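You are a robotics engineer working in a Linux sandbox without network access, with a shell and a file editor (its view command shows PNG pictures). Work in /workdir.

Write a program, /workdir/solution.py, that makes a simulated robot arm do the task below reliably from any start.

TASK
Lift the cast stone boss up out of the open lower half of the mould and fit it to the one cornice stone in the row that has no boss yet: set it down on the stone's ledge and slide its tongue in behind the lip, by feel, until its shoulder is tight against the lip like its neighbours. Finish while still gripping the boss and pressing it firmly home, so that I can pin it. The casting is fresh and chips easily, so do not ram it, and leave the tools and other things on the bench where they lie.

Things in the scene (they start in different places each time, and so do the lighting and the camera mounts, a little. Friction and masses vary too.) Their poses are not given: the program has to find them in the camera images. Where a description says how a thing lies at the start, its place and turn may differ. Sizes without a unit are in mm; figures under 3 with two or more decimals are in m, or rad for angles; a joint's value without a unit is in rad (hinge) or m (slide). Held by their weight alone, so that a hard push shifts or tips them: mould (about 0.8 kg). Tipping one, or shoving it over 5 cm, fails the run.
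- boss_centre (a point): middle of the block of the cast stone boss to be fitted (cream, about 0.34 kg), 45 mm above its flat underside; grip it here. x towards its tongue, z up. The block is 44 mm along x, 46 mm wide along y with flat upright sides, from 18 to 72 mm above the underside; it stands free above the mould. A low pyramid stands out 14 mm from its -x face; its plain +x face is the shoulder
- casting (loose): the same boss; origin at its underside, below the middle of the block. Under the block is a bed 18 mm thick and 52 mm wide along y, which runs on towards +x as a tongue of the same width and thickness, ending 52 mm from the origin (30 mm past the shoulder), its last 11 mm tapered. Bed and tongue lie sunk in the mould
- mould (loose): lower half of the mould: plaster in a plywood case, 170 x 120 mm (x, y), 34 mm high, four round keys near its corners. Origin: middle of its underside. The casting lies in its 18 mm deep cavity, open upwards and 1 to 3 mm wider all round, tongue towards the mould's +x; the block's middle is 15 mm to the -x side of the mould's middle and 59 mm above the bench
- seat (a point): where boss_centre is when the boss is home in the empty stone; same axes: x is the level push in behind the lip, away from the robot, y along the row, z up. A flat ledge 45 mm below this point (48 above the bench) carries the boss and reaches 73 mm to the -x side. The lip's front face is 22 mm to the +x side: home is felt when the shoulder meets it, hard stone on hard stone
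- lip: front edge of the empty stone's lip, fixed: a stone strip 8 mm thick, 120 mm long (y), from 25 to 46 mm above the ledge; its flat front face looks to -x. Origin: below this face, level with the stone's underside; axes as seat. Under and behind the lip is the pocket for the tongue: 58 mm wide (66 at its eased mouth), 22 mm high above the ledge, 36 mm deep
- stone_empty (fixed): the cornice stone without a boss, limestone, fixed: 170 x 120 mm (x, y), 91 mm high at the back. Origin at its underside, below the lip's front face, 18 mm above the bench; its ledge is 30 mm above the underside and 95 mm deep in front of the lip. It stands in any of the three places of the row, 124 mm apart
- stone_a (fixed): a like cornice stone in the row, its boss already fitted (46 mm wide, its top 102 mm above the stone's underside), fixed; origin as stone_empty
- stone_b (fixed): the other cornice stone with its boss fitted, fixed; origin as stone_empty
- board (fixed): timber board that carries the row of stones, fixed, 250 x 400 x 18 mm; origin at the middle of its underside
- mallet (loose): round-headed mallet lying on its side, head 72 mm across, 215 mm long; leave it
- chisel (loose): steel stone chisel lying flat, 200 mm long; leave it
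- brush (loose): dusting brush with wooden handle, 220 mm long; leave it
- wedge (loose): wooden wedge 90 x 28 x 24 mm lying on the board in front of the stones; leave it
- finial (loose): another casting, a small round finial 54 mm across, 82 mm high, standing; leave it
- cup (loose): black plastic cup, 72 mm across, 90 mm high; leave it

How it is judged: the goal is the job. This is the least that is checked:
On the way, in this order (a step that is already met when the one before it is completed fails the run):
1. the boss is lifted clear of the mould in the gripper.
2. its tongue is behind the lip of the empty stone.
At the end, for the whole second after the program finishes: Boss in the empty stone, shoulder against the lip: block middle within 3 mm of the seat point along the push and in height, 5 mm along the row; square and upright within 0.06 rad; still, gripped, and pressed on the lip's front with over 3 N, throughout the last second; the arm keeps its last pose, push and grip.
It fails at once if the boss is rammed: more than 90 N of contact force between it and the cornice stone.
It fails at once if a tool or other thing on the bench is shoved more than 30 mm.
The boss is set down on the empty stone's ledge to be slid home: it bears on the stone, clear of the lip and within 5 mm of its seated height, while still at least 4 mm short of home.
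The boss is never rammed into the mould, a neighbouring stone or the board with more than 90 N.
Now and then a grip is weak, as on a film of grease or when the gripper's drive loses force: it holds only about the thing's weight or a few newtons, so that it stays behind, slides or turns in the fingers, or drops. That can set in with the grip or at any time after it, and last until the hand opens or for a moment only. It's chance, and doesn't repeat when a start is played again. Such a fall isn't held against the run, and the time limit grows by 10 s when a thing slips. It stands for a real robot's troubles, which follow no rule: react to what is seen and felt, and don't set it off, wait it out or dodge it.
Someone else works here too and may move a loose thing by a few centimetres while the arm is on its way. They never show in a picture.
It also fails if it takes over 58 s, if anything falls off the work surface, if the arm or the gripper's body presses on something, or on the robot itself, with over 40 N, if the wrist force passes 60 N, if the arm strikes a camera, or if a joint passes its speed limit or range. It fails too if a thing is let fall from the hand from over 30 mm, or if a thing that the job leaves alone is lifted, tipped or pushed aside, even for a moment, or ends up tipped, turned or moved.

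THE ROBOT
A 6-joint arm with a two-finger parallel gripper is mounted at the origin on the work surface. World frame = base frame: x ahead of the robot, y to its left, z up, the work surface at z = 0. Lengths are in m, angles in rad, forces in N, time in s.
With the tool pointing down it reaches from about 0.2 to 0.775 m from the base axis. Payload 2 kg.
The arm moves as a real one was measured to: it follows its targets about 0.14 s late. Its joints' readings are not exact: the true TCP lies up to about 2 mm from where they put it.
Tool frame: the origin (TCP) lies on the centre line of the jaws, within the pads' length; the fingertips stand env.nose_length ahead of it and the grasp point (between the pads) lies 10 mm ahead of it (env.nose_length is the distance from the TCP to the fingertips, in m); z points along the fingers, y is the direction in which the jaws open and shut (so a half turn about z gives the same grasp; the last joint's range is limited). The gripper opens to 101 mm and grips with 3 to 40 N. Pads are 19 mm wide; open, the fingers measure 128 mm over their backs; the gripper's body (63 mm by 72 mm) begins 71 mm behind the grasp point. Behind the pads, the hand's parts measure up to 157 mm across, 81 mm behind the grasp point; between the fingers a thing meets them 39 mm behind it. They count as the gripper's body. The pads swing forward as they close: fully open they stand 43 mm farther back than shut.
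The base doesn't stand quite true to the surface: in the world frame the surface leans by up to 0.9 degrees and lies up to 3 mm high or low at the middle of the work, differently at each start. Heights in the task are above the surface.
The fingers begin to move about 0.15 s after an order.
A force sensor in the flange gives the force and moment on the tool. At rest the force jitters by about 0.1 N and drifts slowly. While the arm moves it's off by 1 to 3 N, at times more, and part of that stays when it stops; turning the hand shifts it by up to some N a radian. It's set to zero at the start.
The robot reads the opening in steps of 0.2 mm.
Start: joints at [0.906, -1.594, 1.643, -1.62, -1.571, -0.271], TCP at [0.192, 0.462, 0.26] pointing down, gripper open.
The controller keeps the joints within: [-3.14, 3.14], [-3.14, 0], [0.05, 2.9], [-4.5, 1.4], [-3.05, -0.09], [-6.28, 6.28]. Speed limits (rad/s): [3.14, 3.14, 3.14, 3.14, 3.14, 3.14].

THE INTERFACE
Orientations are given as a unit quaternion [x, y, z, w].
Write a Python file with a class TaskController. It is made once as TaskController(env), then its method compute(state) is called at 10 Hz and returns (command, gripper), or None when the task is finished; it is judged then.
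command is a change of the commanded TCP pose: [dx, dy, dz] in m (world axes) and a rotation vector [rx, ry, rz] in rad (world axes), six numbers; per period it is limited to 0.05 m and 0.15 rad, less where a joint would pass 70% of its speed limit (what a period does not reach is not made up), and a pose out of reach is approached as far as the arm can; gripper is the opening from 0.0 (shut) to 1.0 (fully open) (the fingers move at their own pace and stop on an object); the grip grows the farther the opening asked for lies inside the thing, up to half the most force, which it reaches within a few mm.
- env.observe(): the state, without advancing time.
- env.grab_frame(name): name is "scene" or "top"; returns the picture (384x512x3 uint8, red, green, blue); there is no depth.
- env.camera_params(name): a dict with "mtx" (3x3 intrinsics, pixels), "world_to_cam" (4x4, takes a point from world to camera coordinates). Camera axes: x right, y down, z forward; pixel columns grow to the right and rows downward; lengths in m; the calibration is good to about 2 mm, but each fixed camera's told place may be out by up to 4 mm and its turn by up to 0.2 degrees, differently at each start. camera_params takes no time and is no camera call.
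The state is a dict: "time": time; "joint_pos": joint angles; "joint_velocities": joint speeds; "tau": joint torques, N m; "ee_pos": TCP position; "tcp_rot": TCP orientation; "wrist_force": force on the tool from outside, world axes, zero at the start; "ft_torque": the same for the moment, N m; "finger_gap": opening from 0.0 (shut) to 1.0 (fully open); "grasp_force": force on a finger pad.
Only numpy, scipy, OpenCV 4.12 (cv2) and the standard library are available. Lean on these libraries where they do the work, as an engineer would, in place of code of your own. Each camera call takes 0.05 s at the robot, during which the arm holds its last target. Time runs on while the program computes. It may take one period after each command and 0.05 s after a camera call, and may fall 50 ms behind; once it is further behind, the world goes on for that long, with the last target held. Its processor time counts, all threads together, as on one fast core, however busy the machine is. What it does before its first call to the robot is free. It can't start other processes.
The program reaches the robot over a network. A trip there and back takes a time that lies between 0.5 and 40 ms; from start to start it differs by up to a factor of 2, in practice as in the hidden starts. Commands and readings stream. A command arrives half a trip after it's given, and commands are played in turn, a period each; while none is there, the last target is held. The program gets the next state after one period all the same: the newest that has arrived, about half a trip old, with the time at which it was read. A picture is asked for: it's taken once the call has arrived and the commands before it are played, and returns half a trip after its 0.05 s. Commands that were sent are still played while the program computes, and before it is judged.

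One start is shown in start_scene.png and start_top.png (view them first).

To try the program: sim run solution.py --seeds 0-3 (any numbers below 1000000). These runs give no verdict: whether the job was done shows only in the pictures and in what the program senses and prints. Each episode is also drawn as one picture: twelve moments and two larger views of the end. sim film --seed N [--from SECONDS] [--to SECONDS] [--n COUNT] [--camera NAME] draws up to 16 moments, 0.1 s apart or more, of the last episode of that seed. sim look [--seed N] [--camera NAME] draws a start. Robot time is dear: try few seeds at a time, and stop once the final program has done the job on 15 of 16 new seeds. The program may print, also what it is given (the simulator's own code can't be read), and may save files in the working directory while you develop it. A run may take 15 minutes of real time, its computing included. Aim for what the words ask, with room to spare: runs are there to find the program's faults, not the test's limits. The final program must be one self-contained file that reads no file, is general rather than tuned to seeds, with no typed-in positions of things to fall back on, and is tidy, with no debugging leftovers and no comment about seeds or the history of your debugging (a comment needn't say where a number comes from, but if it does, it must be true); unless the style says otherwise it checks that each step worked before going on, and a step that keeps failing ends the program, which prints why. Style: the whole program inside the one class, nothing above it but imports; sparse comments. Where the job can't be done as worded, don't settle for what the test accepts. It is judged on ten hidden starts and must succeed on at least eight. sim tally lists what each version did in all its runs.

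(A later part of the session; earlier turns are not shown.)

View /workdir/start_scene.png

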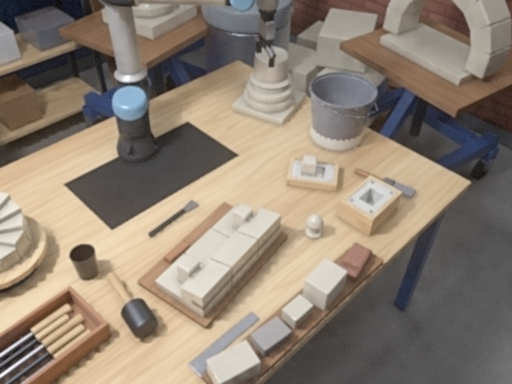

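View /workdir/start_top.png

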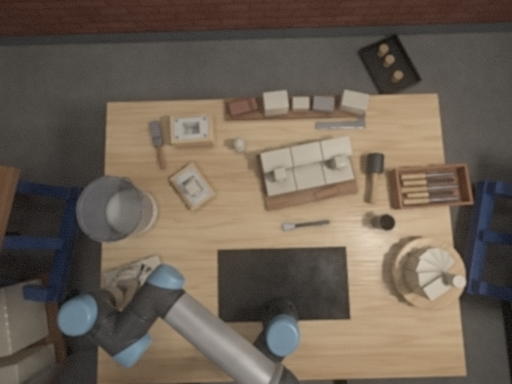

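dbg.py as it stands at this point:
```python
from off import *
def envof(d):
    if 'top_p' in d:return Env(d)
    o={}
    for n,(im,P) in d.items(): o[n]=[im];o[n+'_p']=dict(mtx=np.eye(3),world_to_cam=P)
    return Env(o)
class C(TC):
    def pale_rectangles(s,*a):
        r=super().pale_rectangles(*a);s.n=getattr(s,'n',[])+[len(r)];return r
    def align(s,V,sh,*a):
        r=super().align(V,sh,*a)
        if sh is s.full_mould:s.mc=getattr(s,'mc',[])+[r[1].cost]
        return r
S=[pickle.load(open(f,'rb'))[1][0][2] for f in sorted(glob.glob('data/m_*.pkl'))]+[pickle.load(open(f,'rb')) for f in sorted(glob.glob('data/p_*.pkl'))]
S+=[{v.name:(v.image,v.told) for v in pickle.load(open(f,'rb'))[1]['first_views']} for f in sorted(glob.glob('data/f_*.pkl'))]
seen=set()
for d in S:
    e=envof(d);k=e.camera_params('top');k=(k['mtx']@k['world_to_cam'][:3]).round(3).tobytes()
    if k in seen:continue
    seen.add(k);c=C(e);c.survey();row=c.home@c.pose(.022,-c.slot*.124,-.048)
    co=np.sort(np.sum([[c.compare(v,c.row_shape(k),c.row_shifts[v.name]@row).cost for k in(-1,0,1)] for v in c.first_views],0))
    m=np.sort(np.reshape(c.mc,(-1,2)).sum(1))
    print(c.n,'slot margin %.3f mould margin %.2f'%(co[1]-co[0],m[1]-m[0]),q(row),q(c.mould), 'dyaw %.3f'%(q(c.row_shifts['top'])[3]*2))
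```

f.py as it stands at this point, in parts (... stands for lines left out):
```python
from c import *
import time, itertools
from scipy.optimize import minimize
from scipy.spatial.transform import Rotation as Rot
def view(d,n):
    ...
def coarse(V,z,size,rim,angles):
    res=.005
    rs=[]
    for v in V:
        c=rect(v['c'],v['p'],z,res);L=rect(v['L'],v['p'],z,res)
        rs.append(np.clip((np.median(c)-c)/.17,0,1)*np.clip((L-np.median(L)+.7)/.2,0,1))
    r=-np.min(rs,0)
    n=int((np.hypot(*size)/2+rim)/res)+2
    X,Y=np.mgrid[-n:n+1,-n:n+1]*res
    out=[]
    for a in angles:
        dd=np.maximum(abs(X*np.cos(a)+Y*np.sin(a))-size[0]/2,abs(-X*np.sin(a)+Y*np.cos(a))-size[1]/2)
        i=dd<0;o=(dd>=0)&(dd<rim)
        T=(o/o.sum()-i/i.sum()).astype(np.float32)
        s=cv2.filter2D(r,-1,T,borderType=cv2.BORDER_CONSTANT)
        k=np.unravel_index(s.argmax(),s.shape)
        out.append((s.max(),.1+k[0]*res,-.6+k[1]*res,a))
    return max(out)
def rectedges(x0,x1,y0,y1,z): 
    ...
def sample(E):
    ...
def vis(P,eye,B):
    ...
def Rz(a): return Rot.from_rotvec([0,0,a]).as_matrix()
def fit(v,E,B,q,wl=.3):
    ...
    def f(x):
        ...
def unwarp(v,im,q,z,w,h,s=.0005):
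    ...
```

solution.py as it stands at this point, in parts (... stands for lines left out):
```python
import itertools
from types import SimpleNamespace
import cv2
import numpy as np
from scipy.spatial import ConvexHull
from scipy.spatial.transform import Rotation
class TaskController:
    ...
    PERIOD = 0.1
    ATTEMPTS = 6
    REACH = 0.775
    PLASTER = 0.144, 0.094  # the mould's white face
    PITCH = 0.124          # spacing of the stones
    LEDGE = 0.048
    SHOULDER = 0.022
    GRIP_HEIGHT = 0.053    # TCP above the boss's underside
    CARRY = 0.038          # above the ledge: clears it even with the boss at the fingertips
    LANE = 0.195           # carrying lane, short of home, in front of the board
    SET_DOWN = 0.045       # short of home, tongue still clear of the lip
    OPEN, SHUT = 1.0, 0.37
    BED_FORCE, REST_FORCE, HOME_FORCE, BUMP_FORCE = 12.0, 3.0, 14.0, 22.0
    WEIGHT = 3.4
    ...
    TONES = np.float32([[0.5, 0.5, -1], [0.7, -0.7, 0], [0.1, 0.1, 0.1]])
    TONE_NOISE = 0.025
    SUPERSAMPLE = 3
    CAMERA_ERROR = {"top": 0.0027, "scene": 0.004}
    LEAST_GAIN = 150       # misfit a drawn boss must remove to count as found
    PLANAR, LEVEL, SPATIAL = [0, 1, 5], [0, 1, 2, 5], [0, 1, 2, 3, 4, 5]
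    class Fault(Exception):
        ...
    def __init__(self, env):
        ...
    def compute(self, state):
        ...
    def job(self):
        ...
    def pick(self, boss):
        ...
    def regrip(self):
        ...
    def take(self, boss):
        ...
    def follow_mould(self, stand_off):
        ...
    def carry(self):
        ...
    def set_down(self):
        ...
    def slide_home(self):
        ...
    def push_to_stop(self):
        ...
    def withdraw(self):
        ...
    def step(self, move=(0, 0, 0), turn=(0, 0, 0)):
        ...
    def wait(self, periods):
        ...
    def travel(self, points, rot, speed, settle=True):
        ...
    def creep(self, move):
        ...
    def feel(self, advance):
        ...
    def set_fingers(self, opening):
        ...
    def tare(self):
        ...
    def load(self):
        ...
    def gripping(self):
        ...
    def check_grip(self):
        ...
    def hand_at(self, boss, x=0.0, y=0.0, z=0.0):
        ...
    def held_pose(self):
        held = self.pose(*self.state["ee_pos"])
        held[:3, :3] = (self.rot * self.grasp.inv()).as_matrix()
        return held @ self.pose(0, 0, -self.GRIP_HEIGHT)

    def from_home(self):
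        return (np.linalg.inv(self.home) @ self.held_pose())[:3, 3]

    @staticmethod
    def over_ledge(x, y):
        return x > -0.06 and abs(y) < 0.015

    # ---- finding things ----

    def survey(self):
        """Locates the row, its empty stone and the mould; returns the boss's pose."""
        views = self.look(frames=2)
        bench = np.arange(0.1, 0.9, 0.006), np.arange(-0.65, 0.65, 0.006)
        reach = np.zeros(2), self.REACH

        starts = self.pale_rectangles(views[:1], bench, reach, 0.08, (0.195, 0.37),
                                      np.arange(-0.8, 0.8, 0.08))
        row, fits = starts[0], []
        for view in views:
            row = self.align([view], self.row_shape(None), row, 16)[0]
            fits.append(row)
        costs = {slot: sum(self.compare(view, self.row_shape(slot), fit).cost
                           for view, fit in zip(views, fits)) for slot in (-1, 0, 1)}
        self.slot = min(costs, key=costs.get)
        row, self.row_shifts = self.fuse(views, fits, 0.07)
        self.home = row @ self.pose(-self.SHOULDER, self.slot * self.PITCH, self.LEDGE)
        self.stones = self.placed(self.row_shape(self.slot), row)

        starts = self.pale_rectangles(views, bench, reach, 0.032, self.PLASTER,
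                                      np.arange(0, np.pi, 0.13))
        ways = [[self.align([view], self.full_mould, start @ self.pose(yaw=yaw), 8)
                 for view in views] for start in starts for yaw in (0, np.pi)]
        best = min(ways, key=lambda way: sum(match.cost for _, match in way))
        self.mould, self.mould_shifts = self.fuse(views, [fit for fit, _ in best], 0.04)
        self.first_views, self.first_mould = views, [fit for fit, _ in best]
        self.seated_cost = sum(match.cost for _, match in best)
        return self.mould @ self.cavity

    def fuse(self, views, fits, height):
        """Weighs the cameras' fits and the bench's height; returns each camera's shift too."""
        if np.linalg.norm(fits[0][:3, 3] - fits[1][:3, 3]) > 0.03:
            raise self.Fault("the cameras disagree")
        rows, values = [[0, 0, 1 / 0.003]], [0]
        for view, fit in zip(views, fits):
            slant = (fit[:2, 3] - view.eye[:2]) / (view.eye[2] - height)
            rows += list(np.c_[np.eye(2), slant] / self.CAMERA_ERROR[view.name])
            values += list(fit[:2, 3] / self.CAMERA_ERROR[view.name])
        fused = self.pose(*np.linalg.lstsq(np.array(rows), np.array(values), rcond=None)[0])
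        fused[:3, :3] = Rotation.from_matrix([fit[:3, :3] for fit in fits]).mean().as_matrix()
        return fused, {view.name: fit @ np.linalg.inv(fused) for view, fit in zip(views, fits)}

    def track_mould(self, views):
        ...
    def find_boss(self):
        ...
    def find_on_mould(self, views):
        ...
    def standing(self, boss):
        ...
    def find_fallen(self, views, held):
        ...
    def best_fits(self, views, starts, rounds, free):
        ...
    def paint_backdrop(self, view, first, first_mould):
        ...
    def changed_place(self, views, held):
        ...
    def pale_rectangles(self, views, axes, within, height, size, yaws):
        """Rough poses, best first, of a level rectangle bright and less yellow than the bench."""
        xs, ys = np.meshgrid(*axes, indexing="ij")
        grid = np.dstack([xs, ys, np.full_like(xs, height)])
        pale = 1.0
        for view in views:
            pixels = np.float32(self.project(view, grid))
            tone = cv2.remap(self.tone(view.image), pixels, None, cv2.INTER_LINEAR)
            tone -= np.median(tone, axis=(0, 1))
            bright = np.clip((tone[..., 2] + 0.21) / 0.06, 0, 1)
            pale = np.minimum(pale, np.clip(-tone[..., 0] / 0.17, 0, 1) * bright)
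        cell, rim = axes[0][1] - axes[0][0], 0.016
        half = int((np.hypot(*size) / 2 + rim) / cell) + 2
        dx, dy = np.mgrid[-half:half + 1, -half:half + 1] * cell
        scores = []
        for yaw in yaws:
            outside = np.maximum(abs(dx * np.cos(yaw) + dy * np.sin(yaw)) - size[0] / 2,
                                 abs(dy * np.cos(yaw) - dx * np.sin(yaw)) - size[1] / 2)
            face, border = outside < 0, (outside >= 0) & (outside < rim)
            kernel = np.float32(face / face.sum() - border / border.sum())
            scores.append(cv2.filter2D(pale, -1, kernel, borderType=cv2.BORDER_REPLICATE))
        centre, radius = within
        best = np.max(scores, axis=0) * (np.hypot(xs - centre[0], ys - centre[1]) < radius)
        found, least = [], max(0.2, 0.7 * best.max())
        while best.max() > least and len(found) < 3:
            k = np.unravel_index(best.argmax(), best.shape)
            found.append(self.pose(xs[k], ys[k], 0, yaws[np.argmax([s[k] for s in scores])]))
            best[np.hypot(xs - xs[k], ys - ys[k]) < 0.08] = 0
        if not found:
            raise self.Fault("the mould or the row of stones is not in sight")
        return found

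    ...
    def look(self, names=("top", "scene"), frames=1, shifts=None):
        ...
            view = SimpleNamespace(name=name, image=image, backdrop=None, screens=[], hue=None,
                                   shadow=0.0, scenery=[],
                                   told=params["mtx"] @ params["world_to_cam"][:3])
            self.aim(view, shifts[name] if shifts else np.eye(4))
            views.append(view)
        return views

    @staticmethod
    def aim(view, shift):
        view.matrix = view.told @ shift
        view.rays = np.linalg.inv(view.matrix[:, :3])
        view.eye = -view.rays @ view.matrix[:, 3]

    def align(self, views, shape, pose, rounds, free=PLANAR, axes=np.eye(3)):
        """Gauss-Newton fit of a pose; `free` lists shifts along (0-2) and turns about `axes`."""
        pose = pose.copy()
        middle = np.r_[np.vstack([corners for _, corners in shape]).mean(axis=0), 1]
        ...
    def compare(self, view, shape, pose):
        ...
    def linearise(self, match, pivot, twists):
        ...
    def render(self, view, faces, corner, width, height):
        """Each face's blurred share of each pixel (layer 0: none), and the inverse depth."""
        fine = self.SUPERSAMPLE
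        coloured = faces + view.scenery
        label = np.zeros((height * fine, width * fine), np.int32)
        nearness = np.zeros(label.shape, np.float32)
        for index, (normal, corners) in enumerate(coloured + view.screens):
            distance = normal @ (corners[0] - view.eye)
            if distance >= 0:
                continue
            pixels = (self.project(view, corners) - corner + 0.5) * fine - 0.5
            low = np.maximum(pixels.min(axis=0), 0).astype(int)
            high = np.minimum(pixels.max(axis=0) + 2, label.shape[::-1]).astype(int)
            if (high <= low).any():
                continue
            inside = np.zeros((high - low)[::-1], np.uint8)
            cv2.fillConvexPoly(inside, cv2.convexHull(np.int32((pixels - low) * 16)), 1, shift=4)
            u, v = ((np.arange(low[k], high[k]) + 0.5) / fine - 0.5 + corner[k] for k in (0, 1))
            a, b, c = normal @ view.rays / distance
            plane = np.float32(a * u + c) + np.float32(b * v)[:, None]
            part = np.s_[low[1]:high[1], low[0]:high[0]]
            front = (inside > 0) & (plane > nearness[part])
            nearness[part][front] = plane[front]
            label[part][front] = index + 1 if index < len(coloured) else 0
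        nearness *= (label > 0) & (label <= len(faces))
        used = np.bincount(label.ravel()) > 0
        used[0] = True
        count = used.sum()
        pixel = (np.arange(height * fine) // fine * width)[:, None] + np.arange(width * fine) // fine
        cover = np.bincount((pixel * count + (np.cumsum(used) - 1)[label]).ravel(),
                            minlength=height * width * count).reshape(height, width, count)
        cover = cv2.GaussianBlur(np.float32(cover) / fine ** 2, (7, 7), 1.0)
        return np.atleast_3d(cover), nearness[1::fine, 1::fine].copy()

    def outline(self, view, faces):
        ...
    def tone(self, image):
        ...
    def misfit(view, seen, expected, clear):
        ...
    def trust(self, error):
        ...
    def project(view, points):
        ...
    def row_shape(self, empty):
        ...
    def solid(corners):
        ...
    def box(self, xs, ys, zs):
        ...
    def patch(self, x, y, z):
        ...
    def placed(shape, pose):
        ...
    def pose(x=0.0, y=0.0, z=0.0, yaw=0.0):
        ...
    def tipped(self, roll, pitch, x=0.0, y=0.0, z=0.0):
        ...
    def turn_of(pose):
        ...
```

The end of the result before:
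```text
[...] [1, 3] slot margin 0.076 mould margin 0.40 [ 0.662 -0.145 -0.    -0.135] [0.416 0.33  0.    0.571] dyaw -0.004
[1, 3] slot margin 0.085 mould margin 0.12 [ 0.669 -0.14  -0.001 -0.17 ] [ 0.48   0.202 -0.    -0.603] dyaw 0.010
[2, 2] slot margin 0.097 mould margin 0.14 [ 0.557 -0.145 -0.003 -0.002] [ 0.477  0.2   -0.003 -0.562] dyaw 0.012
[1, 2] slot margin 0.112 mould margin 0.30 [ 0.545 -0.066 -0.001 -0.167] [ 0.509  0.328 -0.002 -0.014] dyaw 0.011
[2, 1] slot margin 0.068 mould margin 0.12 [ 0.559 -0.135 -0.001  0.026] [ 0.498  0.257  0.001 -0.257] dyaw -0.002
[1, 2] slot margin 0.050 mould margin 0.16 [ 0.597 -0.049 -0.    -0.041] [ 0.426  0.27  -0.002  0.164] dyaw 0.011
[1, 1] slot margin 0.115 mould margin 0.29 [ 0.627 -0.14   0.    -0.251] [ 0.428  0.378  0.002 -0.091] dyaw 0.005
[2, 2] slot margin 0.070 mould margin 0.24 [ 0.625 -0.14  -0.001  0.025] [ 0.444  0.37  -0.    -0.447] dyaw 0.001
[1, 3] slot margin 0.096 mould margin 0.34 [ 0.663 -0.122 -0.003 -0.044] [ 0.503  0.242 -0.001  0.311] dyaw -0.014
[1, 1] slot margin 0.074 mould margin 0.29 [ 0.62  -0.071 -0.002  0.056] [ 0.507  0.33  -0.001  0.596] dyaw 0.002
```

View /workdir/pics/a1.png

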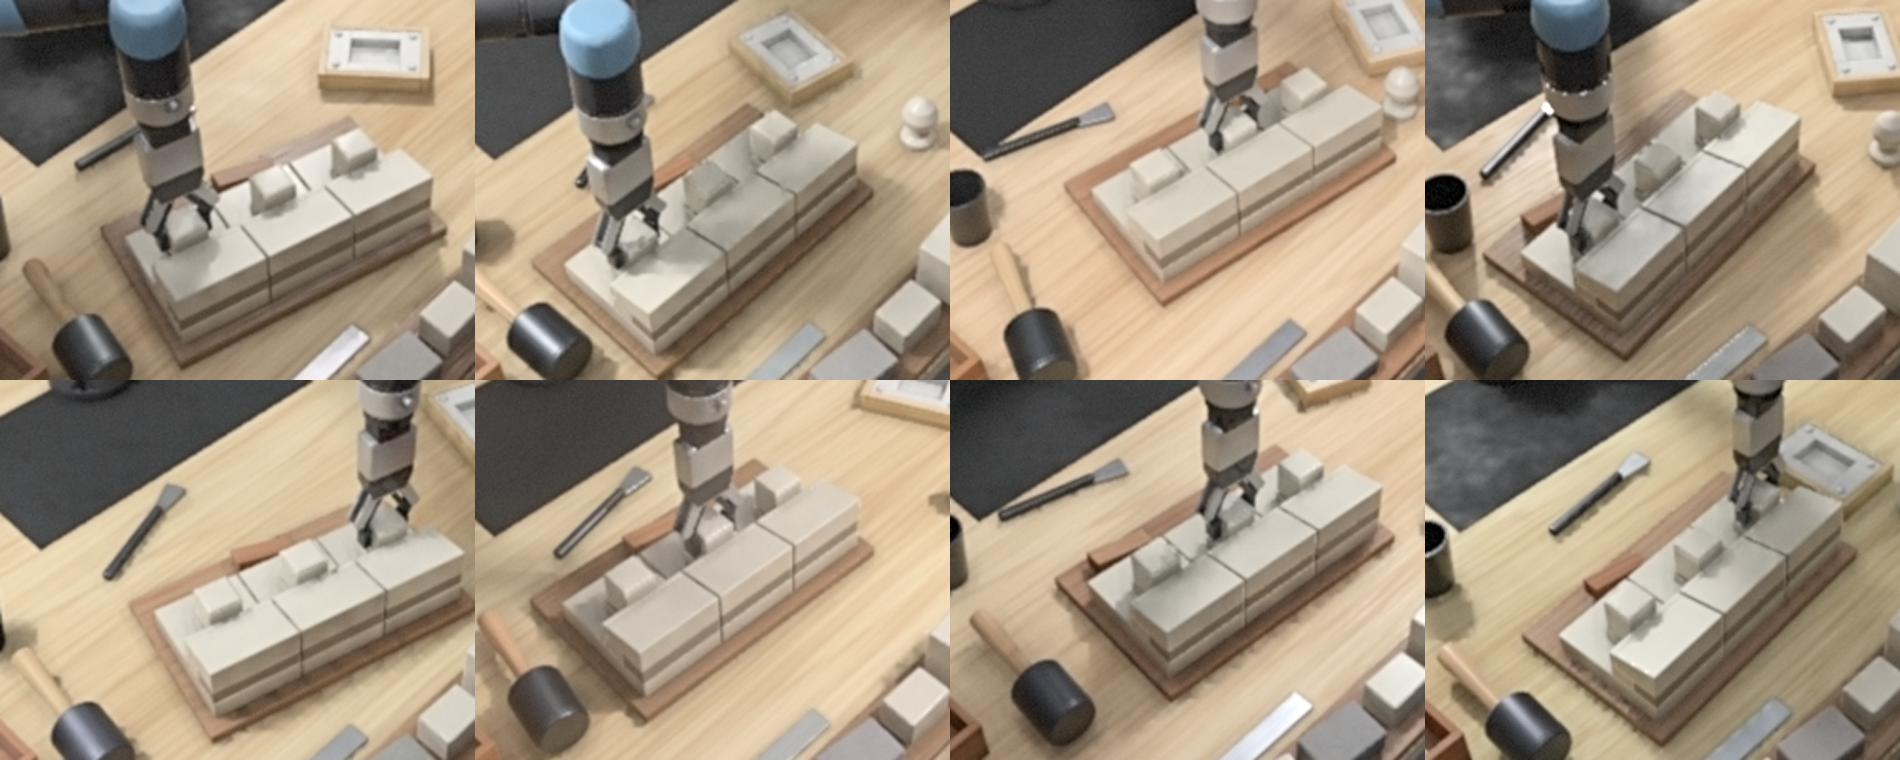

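```bash
cd /workdir; sed -e 's/^            found.append(self.pose(xs\[k\]/            print(round(float(best.max()),2),round(xs[k],2),round(ys[k],2),end=" | ") if height>.05 else 0\n&/; s/max(0.2, 0.7 \* best.max())/0.2/' solution.py > sol2.py; cat > dbg2.py <<'E'
exec(open('dbg.py').read().split('seen=set()')[0])
from sol2 import TaskController as T2
seen=set()
for d in S:
    e=envof(d);k=e.camera_params('top');k=(k['mtx']@k['world_to_cam'][:3]).round(3).tobytes()
    if k in seen:continue
    seen.add(k);c=T2(e);V=c.look(frames=2)
    c.pale_rectangles(V[:1],(np.arange(0.1, 0.9, 0.006), np.arange(-0.65, 0.65, 0.006)),(np.zeros(2),.775),.08,(.195,.37),np.arange(-.8,.8,.08));print()
E
OPENBLAS_NUM_THREADS=1 python3 dbg2.py
```

```text
0.73 0.61 -0.18 | 0.47 0.63 -0.1 | 0.46 0.59 -0.25 | 
0.73 0.59 -0.07 | 0.45 0.59 -0.16 | 0.43 0.59 0.01 | 
0.7 0.59 -0.13 | 0.44 0.6 -0.05 | 0.42 0.44 0.64 | 
0.76 0.66 -0.15 | 0.49 0.68 -0.07 | 0.45 0.64 -0.24 | 
0.71 0.66 -0.15 | 0.45 0.68 -0.07 | 0.44 0.65 -0.24 | 
0.71 0.59 -0.15 | 0.47 0.57 -0.23 | 0.46 0.6 -0.07 | 
0.74 0.63 -0.15 | 0.48 0.65 -0.06 | 0.44 0.63 -0.26 | 
0.74 0.63 0.02 | 0.44 0.62 0.09 | 0.42 0.65 -0.06 | 
0.71 0.56 -0.06 | 0.46 0.55 0.02 | 0.44 0.57 -0.15 | 
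0.73 0.49 -0.09 | 0.46 0.47 -0.17 | 0.42 0.51 -0.01 | 
0.69 0.65 -0.07 | 0.37 0.65 0.01 | 0.37 0.65 -0.16 | 
0.66 0.64 -0.16 | 0.43 0.62 -0.25 | 0.38 0.66 -0.09 | 
0.71 0.6 -0.09 | 0.5 0.44 0.64 | 0.44 0.58 -0.17 | 
0.62 0.65 -0.1 | 0.4 0.63 -0.18 | 0.38 0.66 -0.01 | 
0.58 0.57 -0.13 | 0.44 0.44 0.64 | 0.37 0.59 -0.05 | 
0.51 0.64 -0.15 | 0.5 0.43 0.64 | 0.33 0.63 -0.06 | 
0.62 0.61 -0.13 | 0.4 0.6 -0.21 | 0.39 0.62 -0.04 | 
0.57 0.59 -0.12 | 0.46 0.43 0.64 | 0.36 0.59 -0.2 | 
0.67 0.6 -0.11 | 0.45 0.44 0.64 | 0.42 0.59 -0.19 | 
0.69 0.65 -0.14 | 0.53 0.43 0.64 | 0.44 0.67 -0.06 | 
0.69 0.66 -0.1 | 0.44 0.68 -0.01 | 0.42 0.66 -0.19 | 
0.65 0.63 -0.11 | 0.52 0.44 0.64 | 0.41 0.61 -0.19 | 
0.65 0.66 -0.15 | 0.42 0.67 -0.06 | 0.42 0.65 -0.23 | 
0.77 0.66 -0.14 | 0.49 0.65 -0.22 | 0.48 0.68 -0.06 | 
0.69 0.55 -0.15 | 0.5 0.43 0.64 | 0.44 0.54 -0.06 | 
0.69 0.54 -0.07 | 0.47 0.43 0.64 | 0.44 0.56 0.02 | 
0.64 0.56 -0.13 | 0.52 0.44 0.64 | 0.4 0.55 -0.05 | 
0.71 0.59 -0.05 | 0.46 0.59 0.03 | 0.46 0.59 -0.13 | 
0.66 0.63 -0.14 | 0.43 0.65 -0.06 | 0.42 0.6 -0.24 | 
0.62 0.62 -0.14 | 0.47 0.43 0.64 | 0.36 0.62 -0.24 | 
0.72 0.66 -0.12 | 0.44 0.65 -0.21 | 0.42 0.66 -0.04 | 
0.67 0.61 -0.07 | 0.44 0.62 -0.15 | 0.42 0.6 0.02 |
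```

```bash
cd /workdir; python3 - <<'E'
s=open('solution.py').read()
def rep(a,b):
    global s
    assert s.count(a)==1,a
    s=s.replace(a,b)
rep("BORDER_REPLICATE","BORDER_CONSTANT")
rep('''        row, fits = starts[0], []
        for view in views:
            row = self.align([view], self.row_shape(None), row, 16)[0]
            fits.append(row)
''','''        ways, full_row = [], self.row_shape(None)
        for start in starts:
            from_top = self.align(views[:1], full_row, start, 16)
            ways.append([from_top, self.align(views[1:], full_row, from_top[0], 16)])
        fits = [fit for fit, _ in min(ways, key=self.total_cost)]
''')
rep("best = min(ways, key=lambda way: sum(match.cost for _, match in way))","best = min(ways, key=self.total_cost)")
rep("self.seated_cost = sum(match.cost for _, match in best)","self.seated_cost = self.total_cost(best)")
rep('''    def fuse(self''','''    @staticmethod
    def total_cost(fits):
        return sum(match.cost for _, match in fits)

    def fuse(self''')
rep('''        pixel = (np.arange(height * fine) // fine * width)[:, None] + np.arange(width * fine) // fine
''','''        rows, columns = np.ogrid[:height * fine, :width * fine]
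        pixel = rows // fine * width + columns // fine
''')
open('solution.py','w').write(s)
E
sed -e 's/^            found.append(self.pose(xs\[k\]/            print(round(float(best.max()),2),round(xs[k],2),round(ys[k],2),end=" | ") if height>.05 else 0\n&/; s/max(0.2, 0.7 \* best.max())/0.2/' solution.py > sol2.py; export OPENBLAS_NUM_THREADS=1; python3 dbg2.py | sort | head -8
sed -e 's/BORDER_CONSTANT/BORDER_REPLICATE/; s/^        fits = \[fit for fit, _ in min(ways.*/&;print([round(float(self.total_cost(w)),2) for w in ways]) if len(ways)>1 else 0/' solution.py > sol2.py; sed -e 's/^    c.pale_rect.*/    c.survey()/' dbg2.py > dbg3.py; python3 dbg3.py; python3 dbg.py | cut -c1-110
python3 mk.py; sed -i 's/^        self.seated_cost = .*/&; self.mould=self.mould@self.pose(0.03,-0.03,0,0.25)/' dev.py; sim run dev.py --seeds 35 | grep -v drawn
```

```text
0.51 0.64 -0.15 | 0.38 0.17 0.47 | 0.37 0.17 0.55 | 
0.57 0.59 -0.12 | 0.43 0.17 0.48 | 0.41 0.15 0.56 | 
0.58 0.57 -0.13 | 0.39 0.17 0.47 | 0.39 0.17 0.55 | 
0.62 0.61 -0.13 | 0.44 0.2 0.47 | 0.4 0.6 -0.21 | 
0.62 0.62 -0.14 | 0.39 0.44 0.47 | 0.36 0.62 -0.24 | 
0.62 0.65 -0.1 | 0.4 0.63 -0.18 | 0.38 0.66 -0.01 | 
0.64 0.56 -0.13 | 0.42 0.17 0.47 | 0.4 0.17 0.55 | 
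0.65 0.63 -0.11 | 0.41 0.61 -0.19 | 0.39 0.18 0.47 | 
[1.48, 3.99]
[1.36, 3.75]
[1.32, 3.84]
[1.32, 3.86]
[1.6, 3.89]
[1.46, 3.88]
[1.58, 3.97]
[1.46, 3.7]
[1.6, 4.25]
[1, 2] slot margin 0.078 mould margin 0.30 [ 0.619 -0.176  0.    -0.294] [0.393 0.203 0.003 0.235] dyaw -0.013
[1, 3] slot margin 0.106 mould margin 0.28 [ 0.598 -0.078 -0.002 -0.006] [ 0.475  0.323 -0.    -0.281] dyaw -0
[1, 2] slot margin 0.099 mould margin 0.30 [ 0.589 -0.13  -0.    -0.252] [0.449 0.289 0.003 0.013] dyaw -0.008
[1, 1] slot margin 0.061 mould margin 0.28 [ 0.67  -0.146  0.001 -0.257] [0.484 0.317 0.003 0.224] dyaw 0.007
[1, 3] slot margin 0.085 mould margin 0.32 [ 0.67  -0.155 -0.003 -0.158] [0.464 0.234 0.    0.53 ] dyaw -0.015
[1, 2] slot margin 0.088 mould margin 0.24 [ 0.592 -0.147 -0.001 -0.182] [ 0.43   0.224  0.002 -0.472] dyaw -0
[1, 2] slot margin 0.068 mould margin 0.18 [ 0.644 -0.147 -0.    -0.107] [ 0.554  0.282  0.001 -0.523] dyaw 0.
[1, 1] slot margin 0.102 mould margin 0.24 [ 0.641  0.014 -0.003  0.172] [ 0.55   0.348 -0.003 -0.307] dyaw -0
[1, 3] slot margin 0.075 mould margin 0.19 [ 0.569 -0.063 -0.003  0.092] [ 0.445  0.362 -0.004 -0.488] dyaw 0.
[1, 3] slot margin 0.086 mould margin 0.14 [ 0.495 -0.094 -0.003 -0.287] [ 0.444  0.234 -0.002 -0.024] dyaw -0
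[1, 2] slot margin 0.104 mould margin 0.37 [ 0.657 -0.072  0.     0.087] [0.55  0.244 0.001 0.384] dyaw -0.005
[1, 3] slot margin 0.109 mould margin 0.21 [ 0.652 -0.162 -0.002 -0.221] [ 0.587  0.171 -0.    -0.274] dyaw 0.
[1, 2] slot margin 0.109 mould margin 0.19 [ 0.605 -0.092 -0.003 -0.21 ] [ 0.466  0.32  -0.003  0.626] dyaw 0.
[1, 3] slot margin 0.094 mould margin 0.34 [ 0.655 -0.104 -0.002 -0.172] [0.509 0.29  0.    0.665] dyaw -0.004
[1, 2] slot margin 0.123 mould margin 0.25 [ 0.577 -0.128 -0.002 -0.273] [0.481 0.251 0.001 0.587] dyaw -0.014
[3, 2] slot margin 0.112 mould margin 0.23 [ 0.643 -0.144  0.     0.129] [0.448 0.153 0.001 0.547] dyaw -0.004
[2, 3] slot margin 0.082 mould margin 0.29 [ 0.619 -0.133 -0.003 -0.118] [ 0.405  0.358 -0.002 -0.055] dyaw -0
[3, 2] slot margin 0.062 mould margin 0.26 [ 0.597 -0.118 -0.003 -0.112] [ 0.535  0.361 -0.002  0.235] dyaw 0.
[1, 3] slot margin 0.061 mould margin 0.24 [ 0.603 -0.107 -0.001 -0.135] [0.523 0.373 0.002 0.56 ] dyaw -0.008
[1, 3] slot margin 0.059 mould margin 0.19 [ 0.651 -0.14   0.    -0.285] [ 0.459  0.298  0.003 -0.222] dyaw -0
[1, 2] slot margin 0.061 mould margin 0.19 [ 0.674 -0.104  0.    -0.063] [0.475 0.305 0.001 0.026] dyaw -0.009
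[1, 2] slot margin 0.106 mould margin 0.26 [ 0.633 -0.11   0.    -0.247] [0.484 0.291 0.001 0.222] dyaw 0.001
[1, 3] slot margin 0.076 mould margin 0.40 [ 0.662 -0.145 -0.    -0.135] [0.416 0.33  0.    0.571] dyaw -0.004
[1, 3] slot margin 0.085 mould margin 0.12 [ 0.669 -0.14  -0.001 -0.17 ] [ 0.48   0.202 -0.    -0.603] dyaw 0.
[1, 3] slot margin 0.097 mould margin 0.14 [ 0.557 -0.145 -0.003 -0.002] [ 0.477  0.2   -0.003 -0.562] dyaw 0.
[1, 2] slot margin 0.112 mould margin 0.30 [ 0.545 -0.066 -0.001 -0.167] [ 0.509  0.328 -0.002 -0.014] dyaw 0.
[1, 2] slot margin 0.068 mould margin 0.12 [ 0.559 -0.135 -0.001  0.026] [ 0.498  0.257  0.001 -0.257] dyaw -0
[1, 2] slot margin 0.050 mould margin 0.16 [ 0.597 -0.049 -0.    -0.041] [ 0.426  0.27  -0.002  0.164] dyaw 0.
[1, 1] slot margin 0.115 mould margin 0.29 [ 0.627 -0.14   0.    -0.251] [ 0.428  0.378  0.002 -0.091] dyaw 0.
[1, 2] slot margin 0.070 mould margin 0.24 [ 0.625 -0.14  -0.001  0.025] [ 0.444  0.37  -0.    -0.447] dyaw 0.
[1, 3] slot margin 0.096 mould margin 0.34 [ 0.663 -0.122 -0.003 -0.044] [ 0.503  0.242 -0.001  0.311] dyaw -0
[1, 1] slot margin 0.074 mould margin 0.29 [ 0.62  -0.071 -0.002  0.056] [ 0.507  0.33  -0.001  0.596] dyaw 0.
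seed 35: ran (26.03 s, 0.53 s of it while the program computed)
  peaks (forces smoothed over 0.04 s; joint_speed as a share of its limit): {'wrist_N': 14.53, 'joint_speed': 0.21}
  printed:
    mould moved 43 mm at 3.5
    The boss is home and gripped, pushed with 13 N, [ 1.3  0.5 -1.4] mm from where the seat was seen.
    end: from home [ 1.3  0.5 -1.4] load [-12.9  -0.4   5.8] peaks {'set_down': 17, 'slide_home': 17}
    data/m_1799218244657316484.pkl
1 run
```

```bash
cd /workdir; md5sum solution.py; sim run solution.py --seeds 200-207 | grep -vE "printed|drawn"; sim run solution.py --seeds 208-215 | grep -vE "printed|drawn"
```

```text
90857079d1b5caa1ddfe8e1596861421  solution.py
seed 200: ran (24.32 s, 0.71 s of it while the program computed)
  peaks (forces smoothed over 0.04 s; joint_speed as a share of its limit): {'wrist_N': 14.7, 'joint_speed': 0.25}
    The boss is home and gripped, pushed with 12 N, [-0.1  0.8  2.4] mm from where the seat was seen.
seed 201: ran (25.83 s, 0.72 s of it while the program computed)
  peaks (forces smoothed over 0.04 s; joint_speed as a share of its limit): {'wrist_N': 16.09, 'joint_speed': 0.4}
    The boss is home and gripped, pushed with 13 N, [ 0.4  0.9 -1.9] mm from where the seat was seen.
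seed 202: ran (24.86 s, 0.85 s of it while the program computed)
  peaks (forces smoothed over 0.04 s; joint_speed as a share of its limit): {'wrist_N': 15.81, 'joint_speed': 0.2}
    The boss is home and gripped, pushed with 12 N, [-1.  -0.7  0.3] mm from where the seat was seen.
seed 203: ran (23.85 s, 0.84 s of it while the program computed)
  peaks (forces smoothed over 0.04 s; joint_speed as a share of its limit): {'wrist_N': 13.49, 'joint_speed': 0.44}
    The boss is home and gripped, pushed with 13 N, [-0.8 -0.3  2.9] mm from where the seat was seen.
seed 204: ran (24.67 s, 0.67 s of it while the program computed)
  peaks (forces smoothed over 0.04 s; joint_speed as a share of its limit): {'wrist_N': 17.73, 'joint_speed': 0.2}
    The boss is home and gripped, pushed with 13 N, [ 3.6 -0.2  0.7] mm from where the seat was seen.
seed 205: ran (25.01 s, 0.7 s of it while the program computed)
  peaks (forces smoothed over 0.04 s; joint_speed as a share of its limit): {'wrist_N': 16.8, 'joint_speed': 0.24}
    The boss is home and gripped, pushed with 12 N, [4.9 0.4 2.4] mm from where the seat was seen.
seed 206: ran (23.63 s, 1.12 s of it while the program computed)
  peaks (forces smoothed over 0.04 s; joint_speed as a share of its limit): {'wrist_N': 15.03, 'joint_speed': 0.29}
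    The boss is home and gripped, pushed with 13 N, [ 3.7 -0.7  3.4] mm from where the seat was seen.
seed 207: ran (36.58 s, 0.47 s of it while the program computed)
  peaks (forces smoothed over 0.04 s; joint_speed as a share of its limit): {'wrist_N': 16.08, 'joint_speed': 0.48}
    6.5 s: the boss has left the fingers
    The boss is home and gripped, pushed with 12 N, [4.9 0.1 0.7] mm from where the seat was seen.
8 run
seed 208: ran (24.22 s, 0.72 s of it while the program computed)
  peaks (forces smoothed over 0.04 s; joint_speed as a share of its limit): {'wrist_N': 15.9, 'joint_speed': 0.21}
    The boss is home and gripped, pushed with 13 N, [ 1.2  0.2 -0.4] mm from where the seat was seen.
seed 209: ran (24.15 s, 0.74 s of it while the program computed)
  peaks (forces smoothed over 0.04 s; joint_speed as a share of its limit): {'wrist_N': 17.11, 'joint_speed': 0.2}
    The boss is home and gripped, pushed with 13 N, [ 2.9 -0.4  3.6] mm from where the seat was seen.
seed 210: ran (25.04 s, 0.73 s of it while the program computed)
  peaks (forces smoothed over 0.04 s; joint_speed as a share of its limit): {'wrist_N': 18.14, 'joint_speed': 0.2}
    The boss is home and gripped, pushed with 13 N, [4.1 0.8 5.7] mm from where the seat was seen.
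seed 211: ran (24.99 s, 0.68 s of it while the program computed)
  peaks (forces smoothed over 0.04 s; joint_speed as a share of its limit): {'wrist_N': 17.08, 'joint_speed': 0.23}
    The boss is home and gripped, pushed with 12 N, [2.4 0.4 0.1] mm from where the seat was seen.
seed 212: ran (45.73 s, 1.82 s of it while the program computed)
  peaks (forces smoothed over 0.04 s; joint_speed as a share of its limit): {'wrist_N': 14.87, 'joint_speed': 0.25}
    14.9 s: the boss has sagged in the fingers
    27.4 s: the fingers slid along the boss
    The boss is home and gripped, pushed with 12 N, [ 1.5 -0.3  0.3] mm from where the seat was seen.
seed 213: ran (25.2 s, 0.79 s of it while the program computed)
  peaks (forces smoothed over 0.04 s; joint_speed as a share of its limit): {'wrist_N': 15.01, 'joint_speed': 0.2}
    The boss is home and gripped, pushed with 13 N, [ 2.6 -0.5  1.3] mm from where the seat was seen.
seed 214: ran (47.55 s, 0.53 s of it while the program computed)
  peaks (forces smoothed over 0.04 s; joint_speed as a share of its limit): {'wrist_N': 19.24, 'joint_speed': 0.21}
    6.6 s: the boss has left the fingers
    18.1 s: the boss has left the fingers
    The boss is home and gripped, pushed with 12 N, [ 1.1  0.3 -0.5] mm from where the seat was seen.
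seed 215: ran (24.17 s, 0.66 s of it while the program computed)
  peaks (forces smoothed over 0.04 s; joint_speed as a share of its limit): {'wrist_N': 18.67, 'joint_speed': 0.37}
    The boss is home and gripped, pushed with 13 N, [ 2.2 -0.5  1.5] mm from where the seat was seen.
8 run
```

```bash
cd /workdir; python3 - <<'E'
import cv2,numpy as np,glob
F=[glob.glob(f'pics/film_*_{s}.png')[0] for s in range(200,216)]
t=[cv2.resize(cv2.imread(f)[850:1070,700:1030],None,fx=1.45,fy=1.45,interpolation=cv2.INTER_CUBIC) for f in F]
cv2.imwrite('pics/a1.png',np.vstack([np.hstack(t[i:i+4]) for i in range(0,16,4)]))
t=[]
for f in F:
    im=cv2.imread(f);a=im[0:225,0:300];b=im[450:675,900:1200]
    t.append(cv2.resize(np.clip(cv2.absdiff(a,b).astype(int)*3,0,255).astype(np.uint8)[70:215,20:260],None,fx=2,fy=2))
cv2.imwrite('pics/a2.png',np.vstack([np.hstack(t[i:i+4]) for i in range(0,16,4)]))
E
sim film --seed 212 --from 13 --to 45 --n 16; cp pics/$(ls -t pics | head -1) pics/last.png; sim tally | tail -8
```

View /workdir/pics/a1.png

View /workdir/pics/a2.png

View /workdir/pics/last.png

```text
picture: /workdir/pics/part_2_212.png
version 22, dev.py: 1 runs, on seeds 23; peak wrist force 18 N, highest fall 54 mm, largest shift of a thing to be left alone 0 mm
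version 23, dev.py: 1 runs, on seeds 32; peak wrist force 16 N, highest fall 0 mm, largest shift of a thing to be left alone 0 mm
version 24, dev.py: 1 runs, on seeds 33; peak wrist force 15 N, highest fall 0 mm, largest shift of a thing to be left alone 0 mm
version 25, dev.py: 3 runs, on seeds 28-30; peak wrist force 18 N, highest fall 32 mm, largest shift of a thing to be left alone 0 mm
version 26, dev.py: 1 runs, on seeds 34; peak wrist force 15 N, highest fall 0 mm, largest shift of a thing to be left alone 0 mm
version 27, solution.py: 8 runs, on seeds 100-107; peak wrist force 18 N, highest fall 0 mm, largest shift of a thing to be left alone 0 mm
version 28, dev.py: 1 runs, on seeds 35; peak wrist force 14 N, highest fall 0 mm, largest shift of a thing to be left alone 0 mm
version 29, solution.py as it stands: 16 runs, on seeds 200-215; peak wrist force 19 N, highest fall 0 mm, largest shift of a thing to be left alone 0 mm
```

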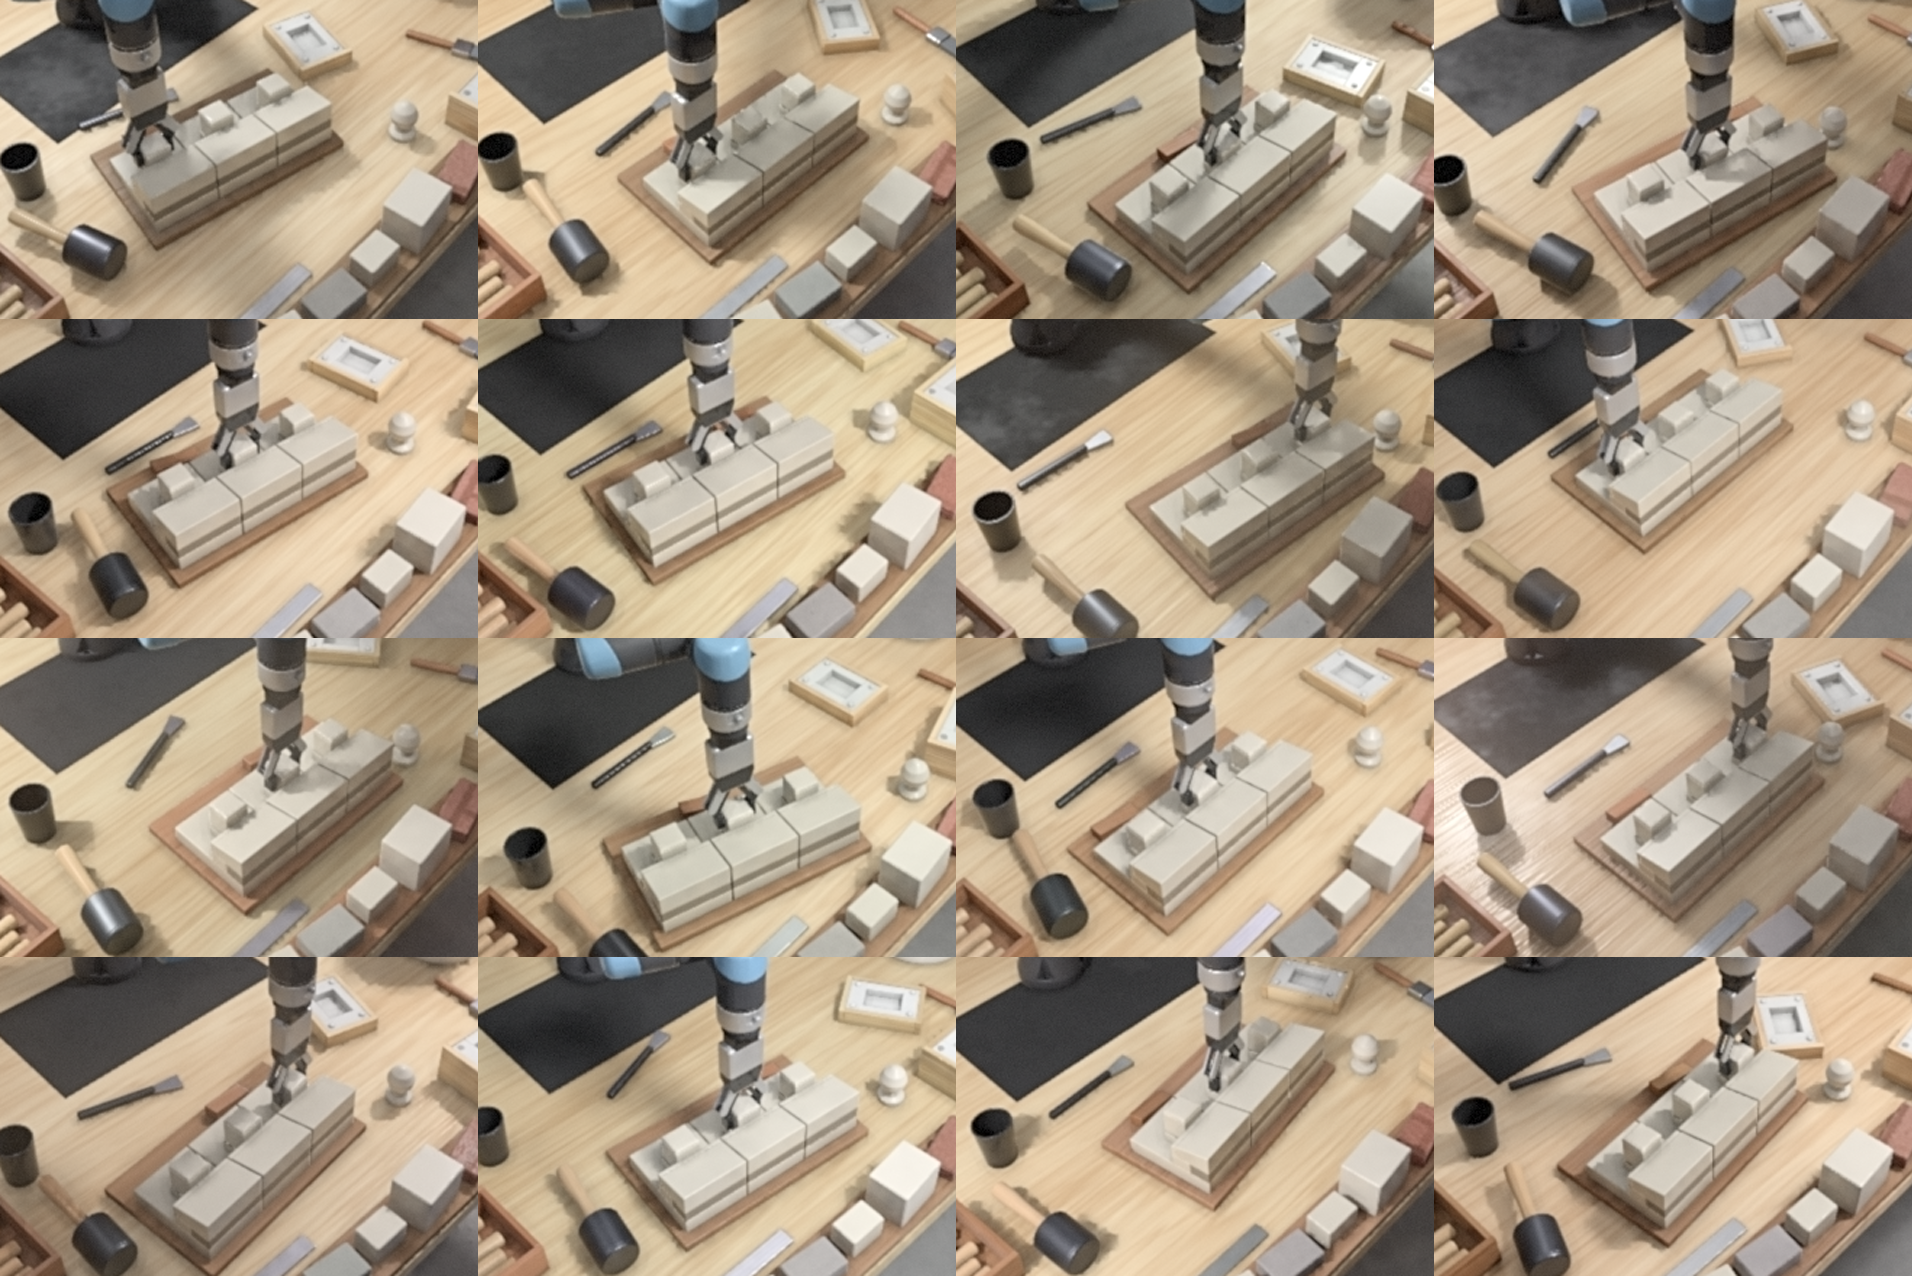

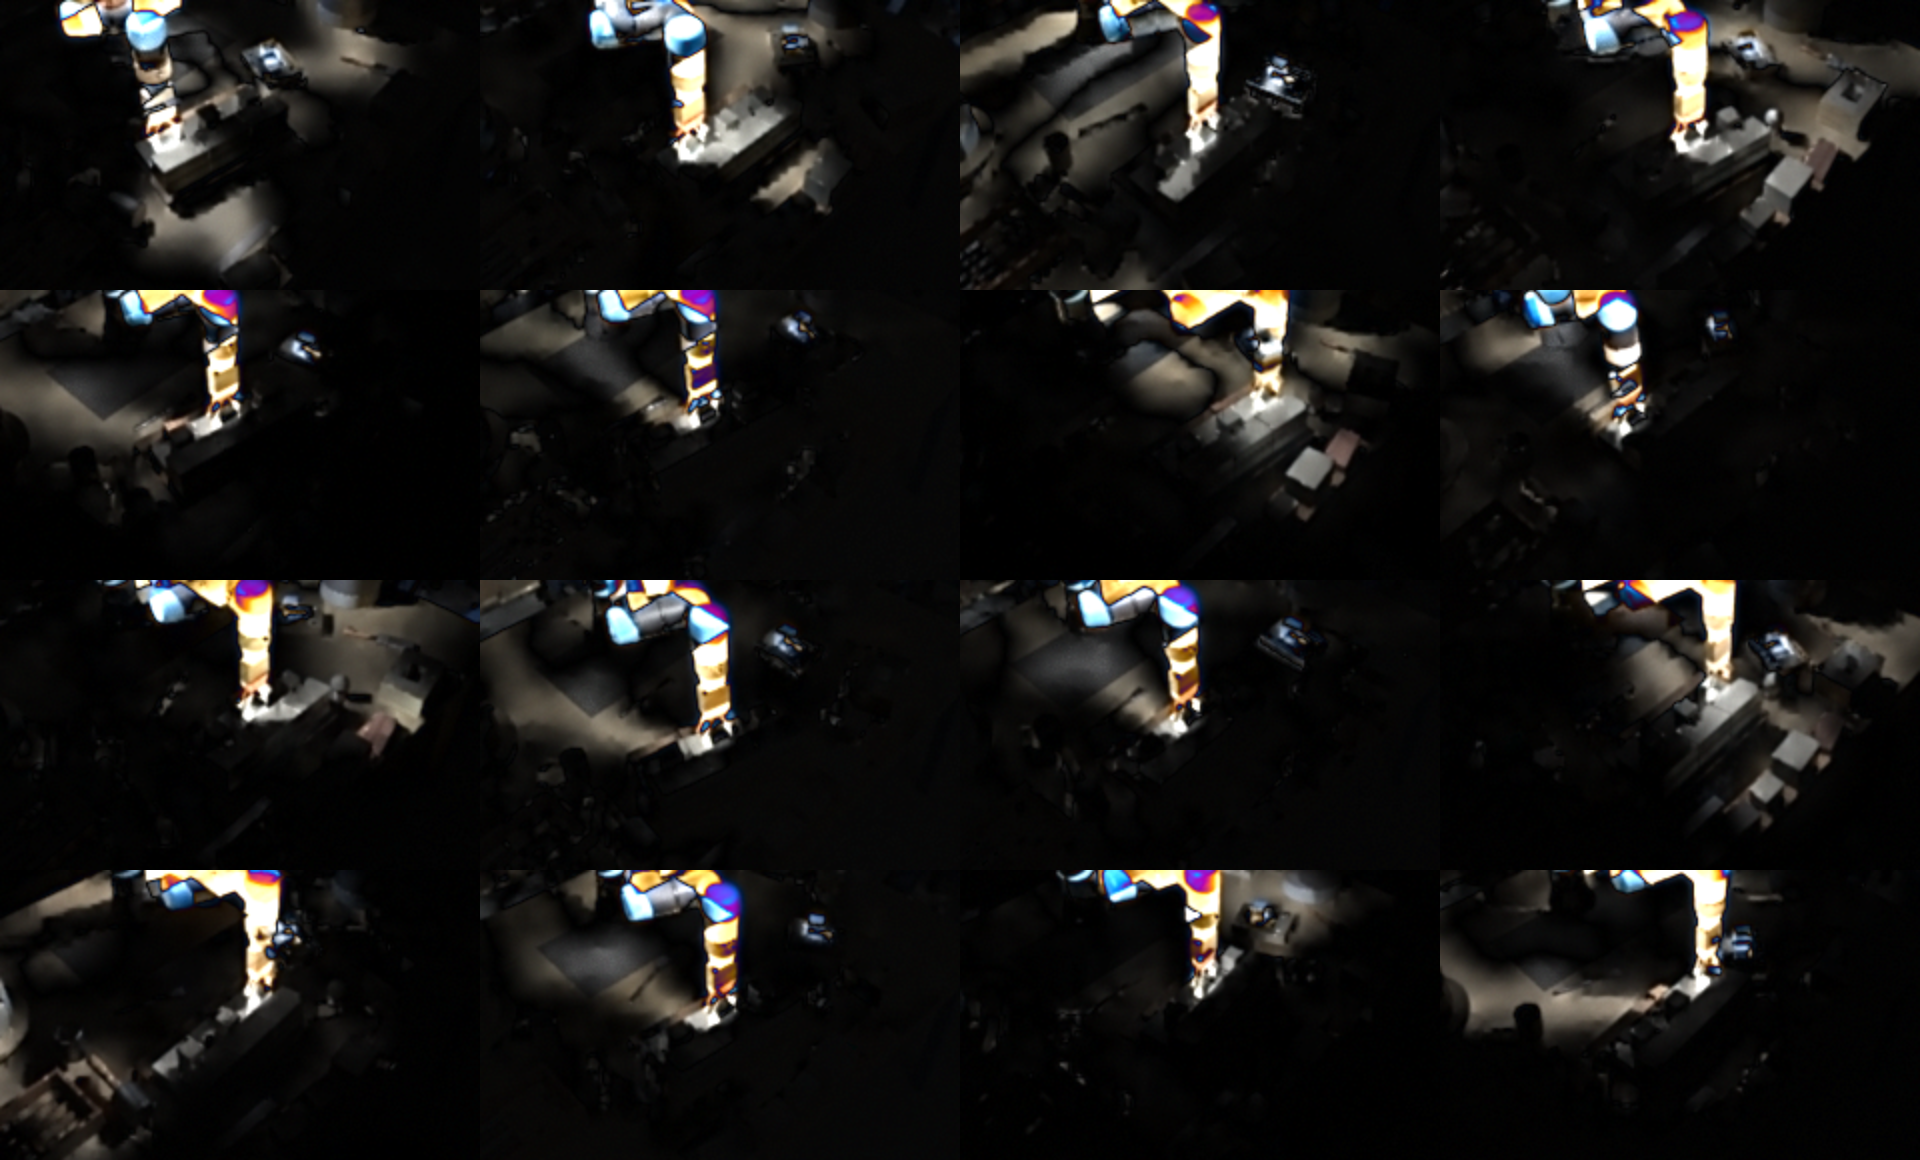

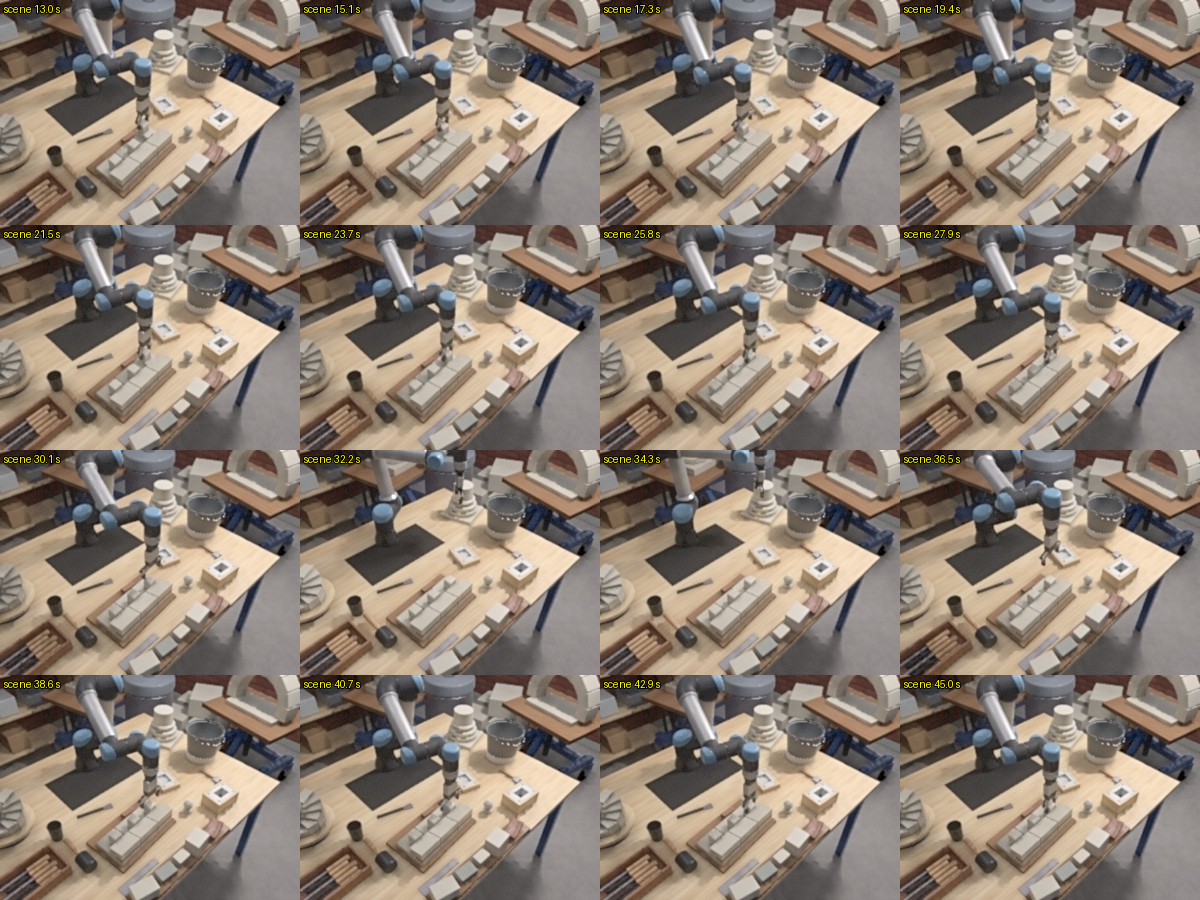

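```bash
cd /workdir; mkdir -p scratch; for f in *.py; do [ $f != solution.py ] && mv $f scratch/; done; mv data scratch/; rm -rf __pycache__; md5sum solution.py; ls; sim tally | awk '{print}' | cut -c1-170 | grep -v "shift of a thing to be left alone 0 mm"
```

```text
90857079d1b5caa1ddfe8e1596861421  solution.py
pics
scratch
solution.py
start_scene.png
start_top.png
versions 1-17: 47 runs
```

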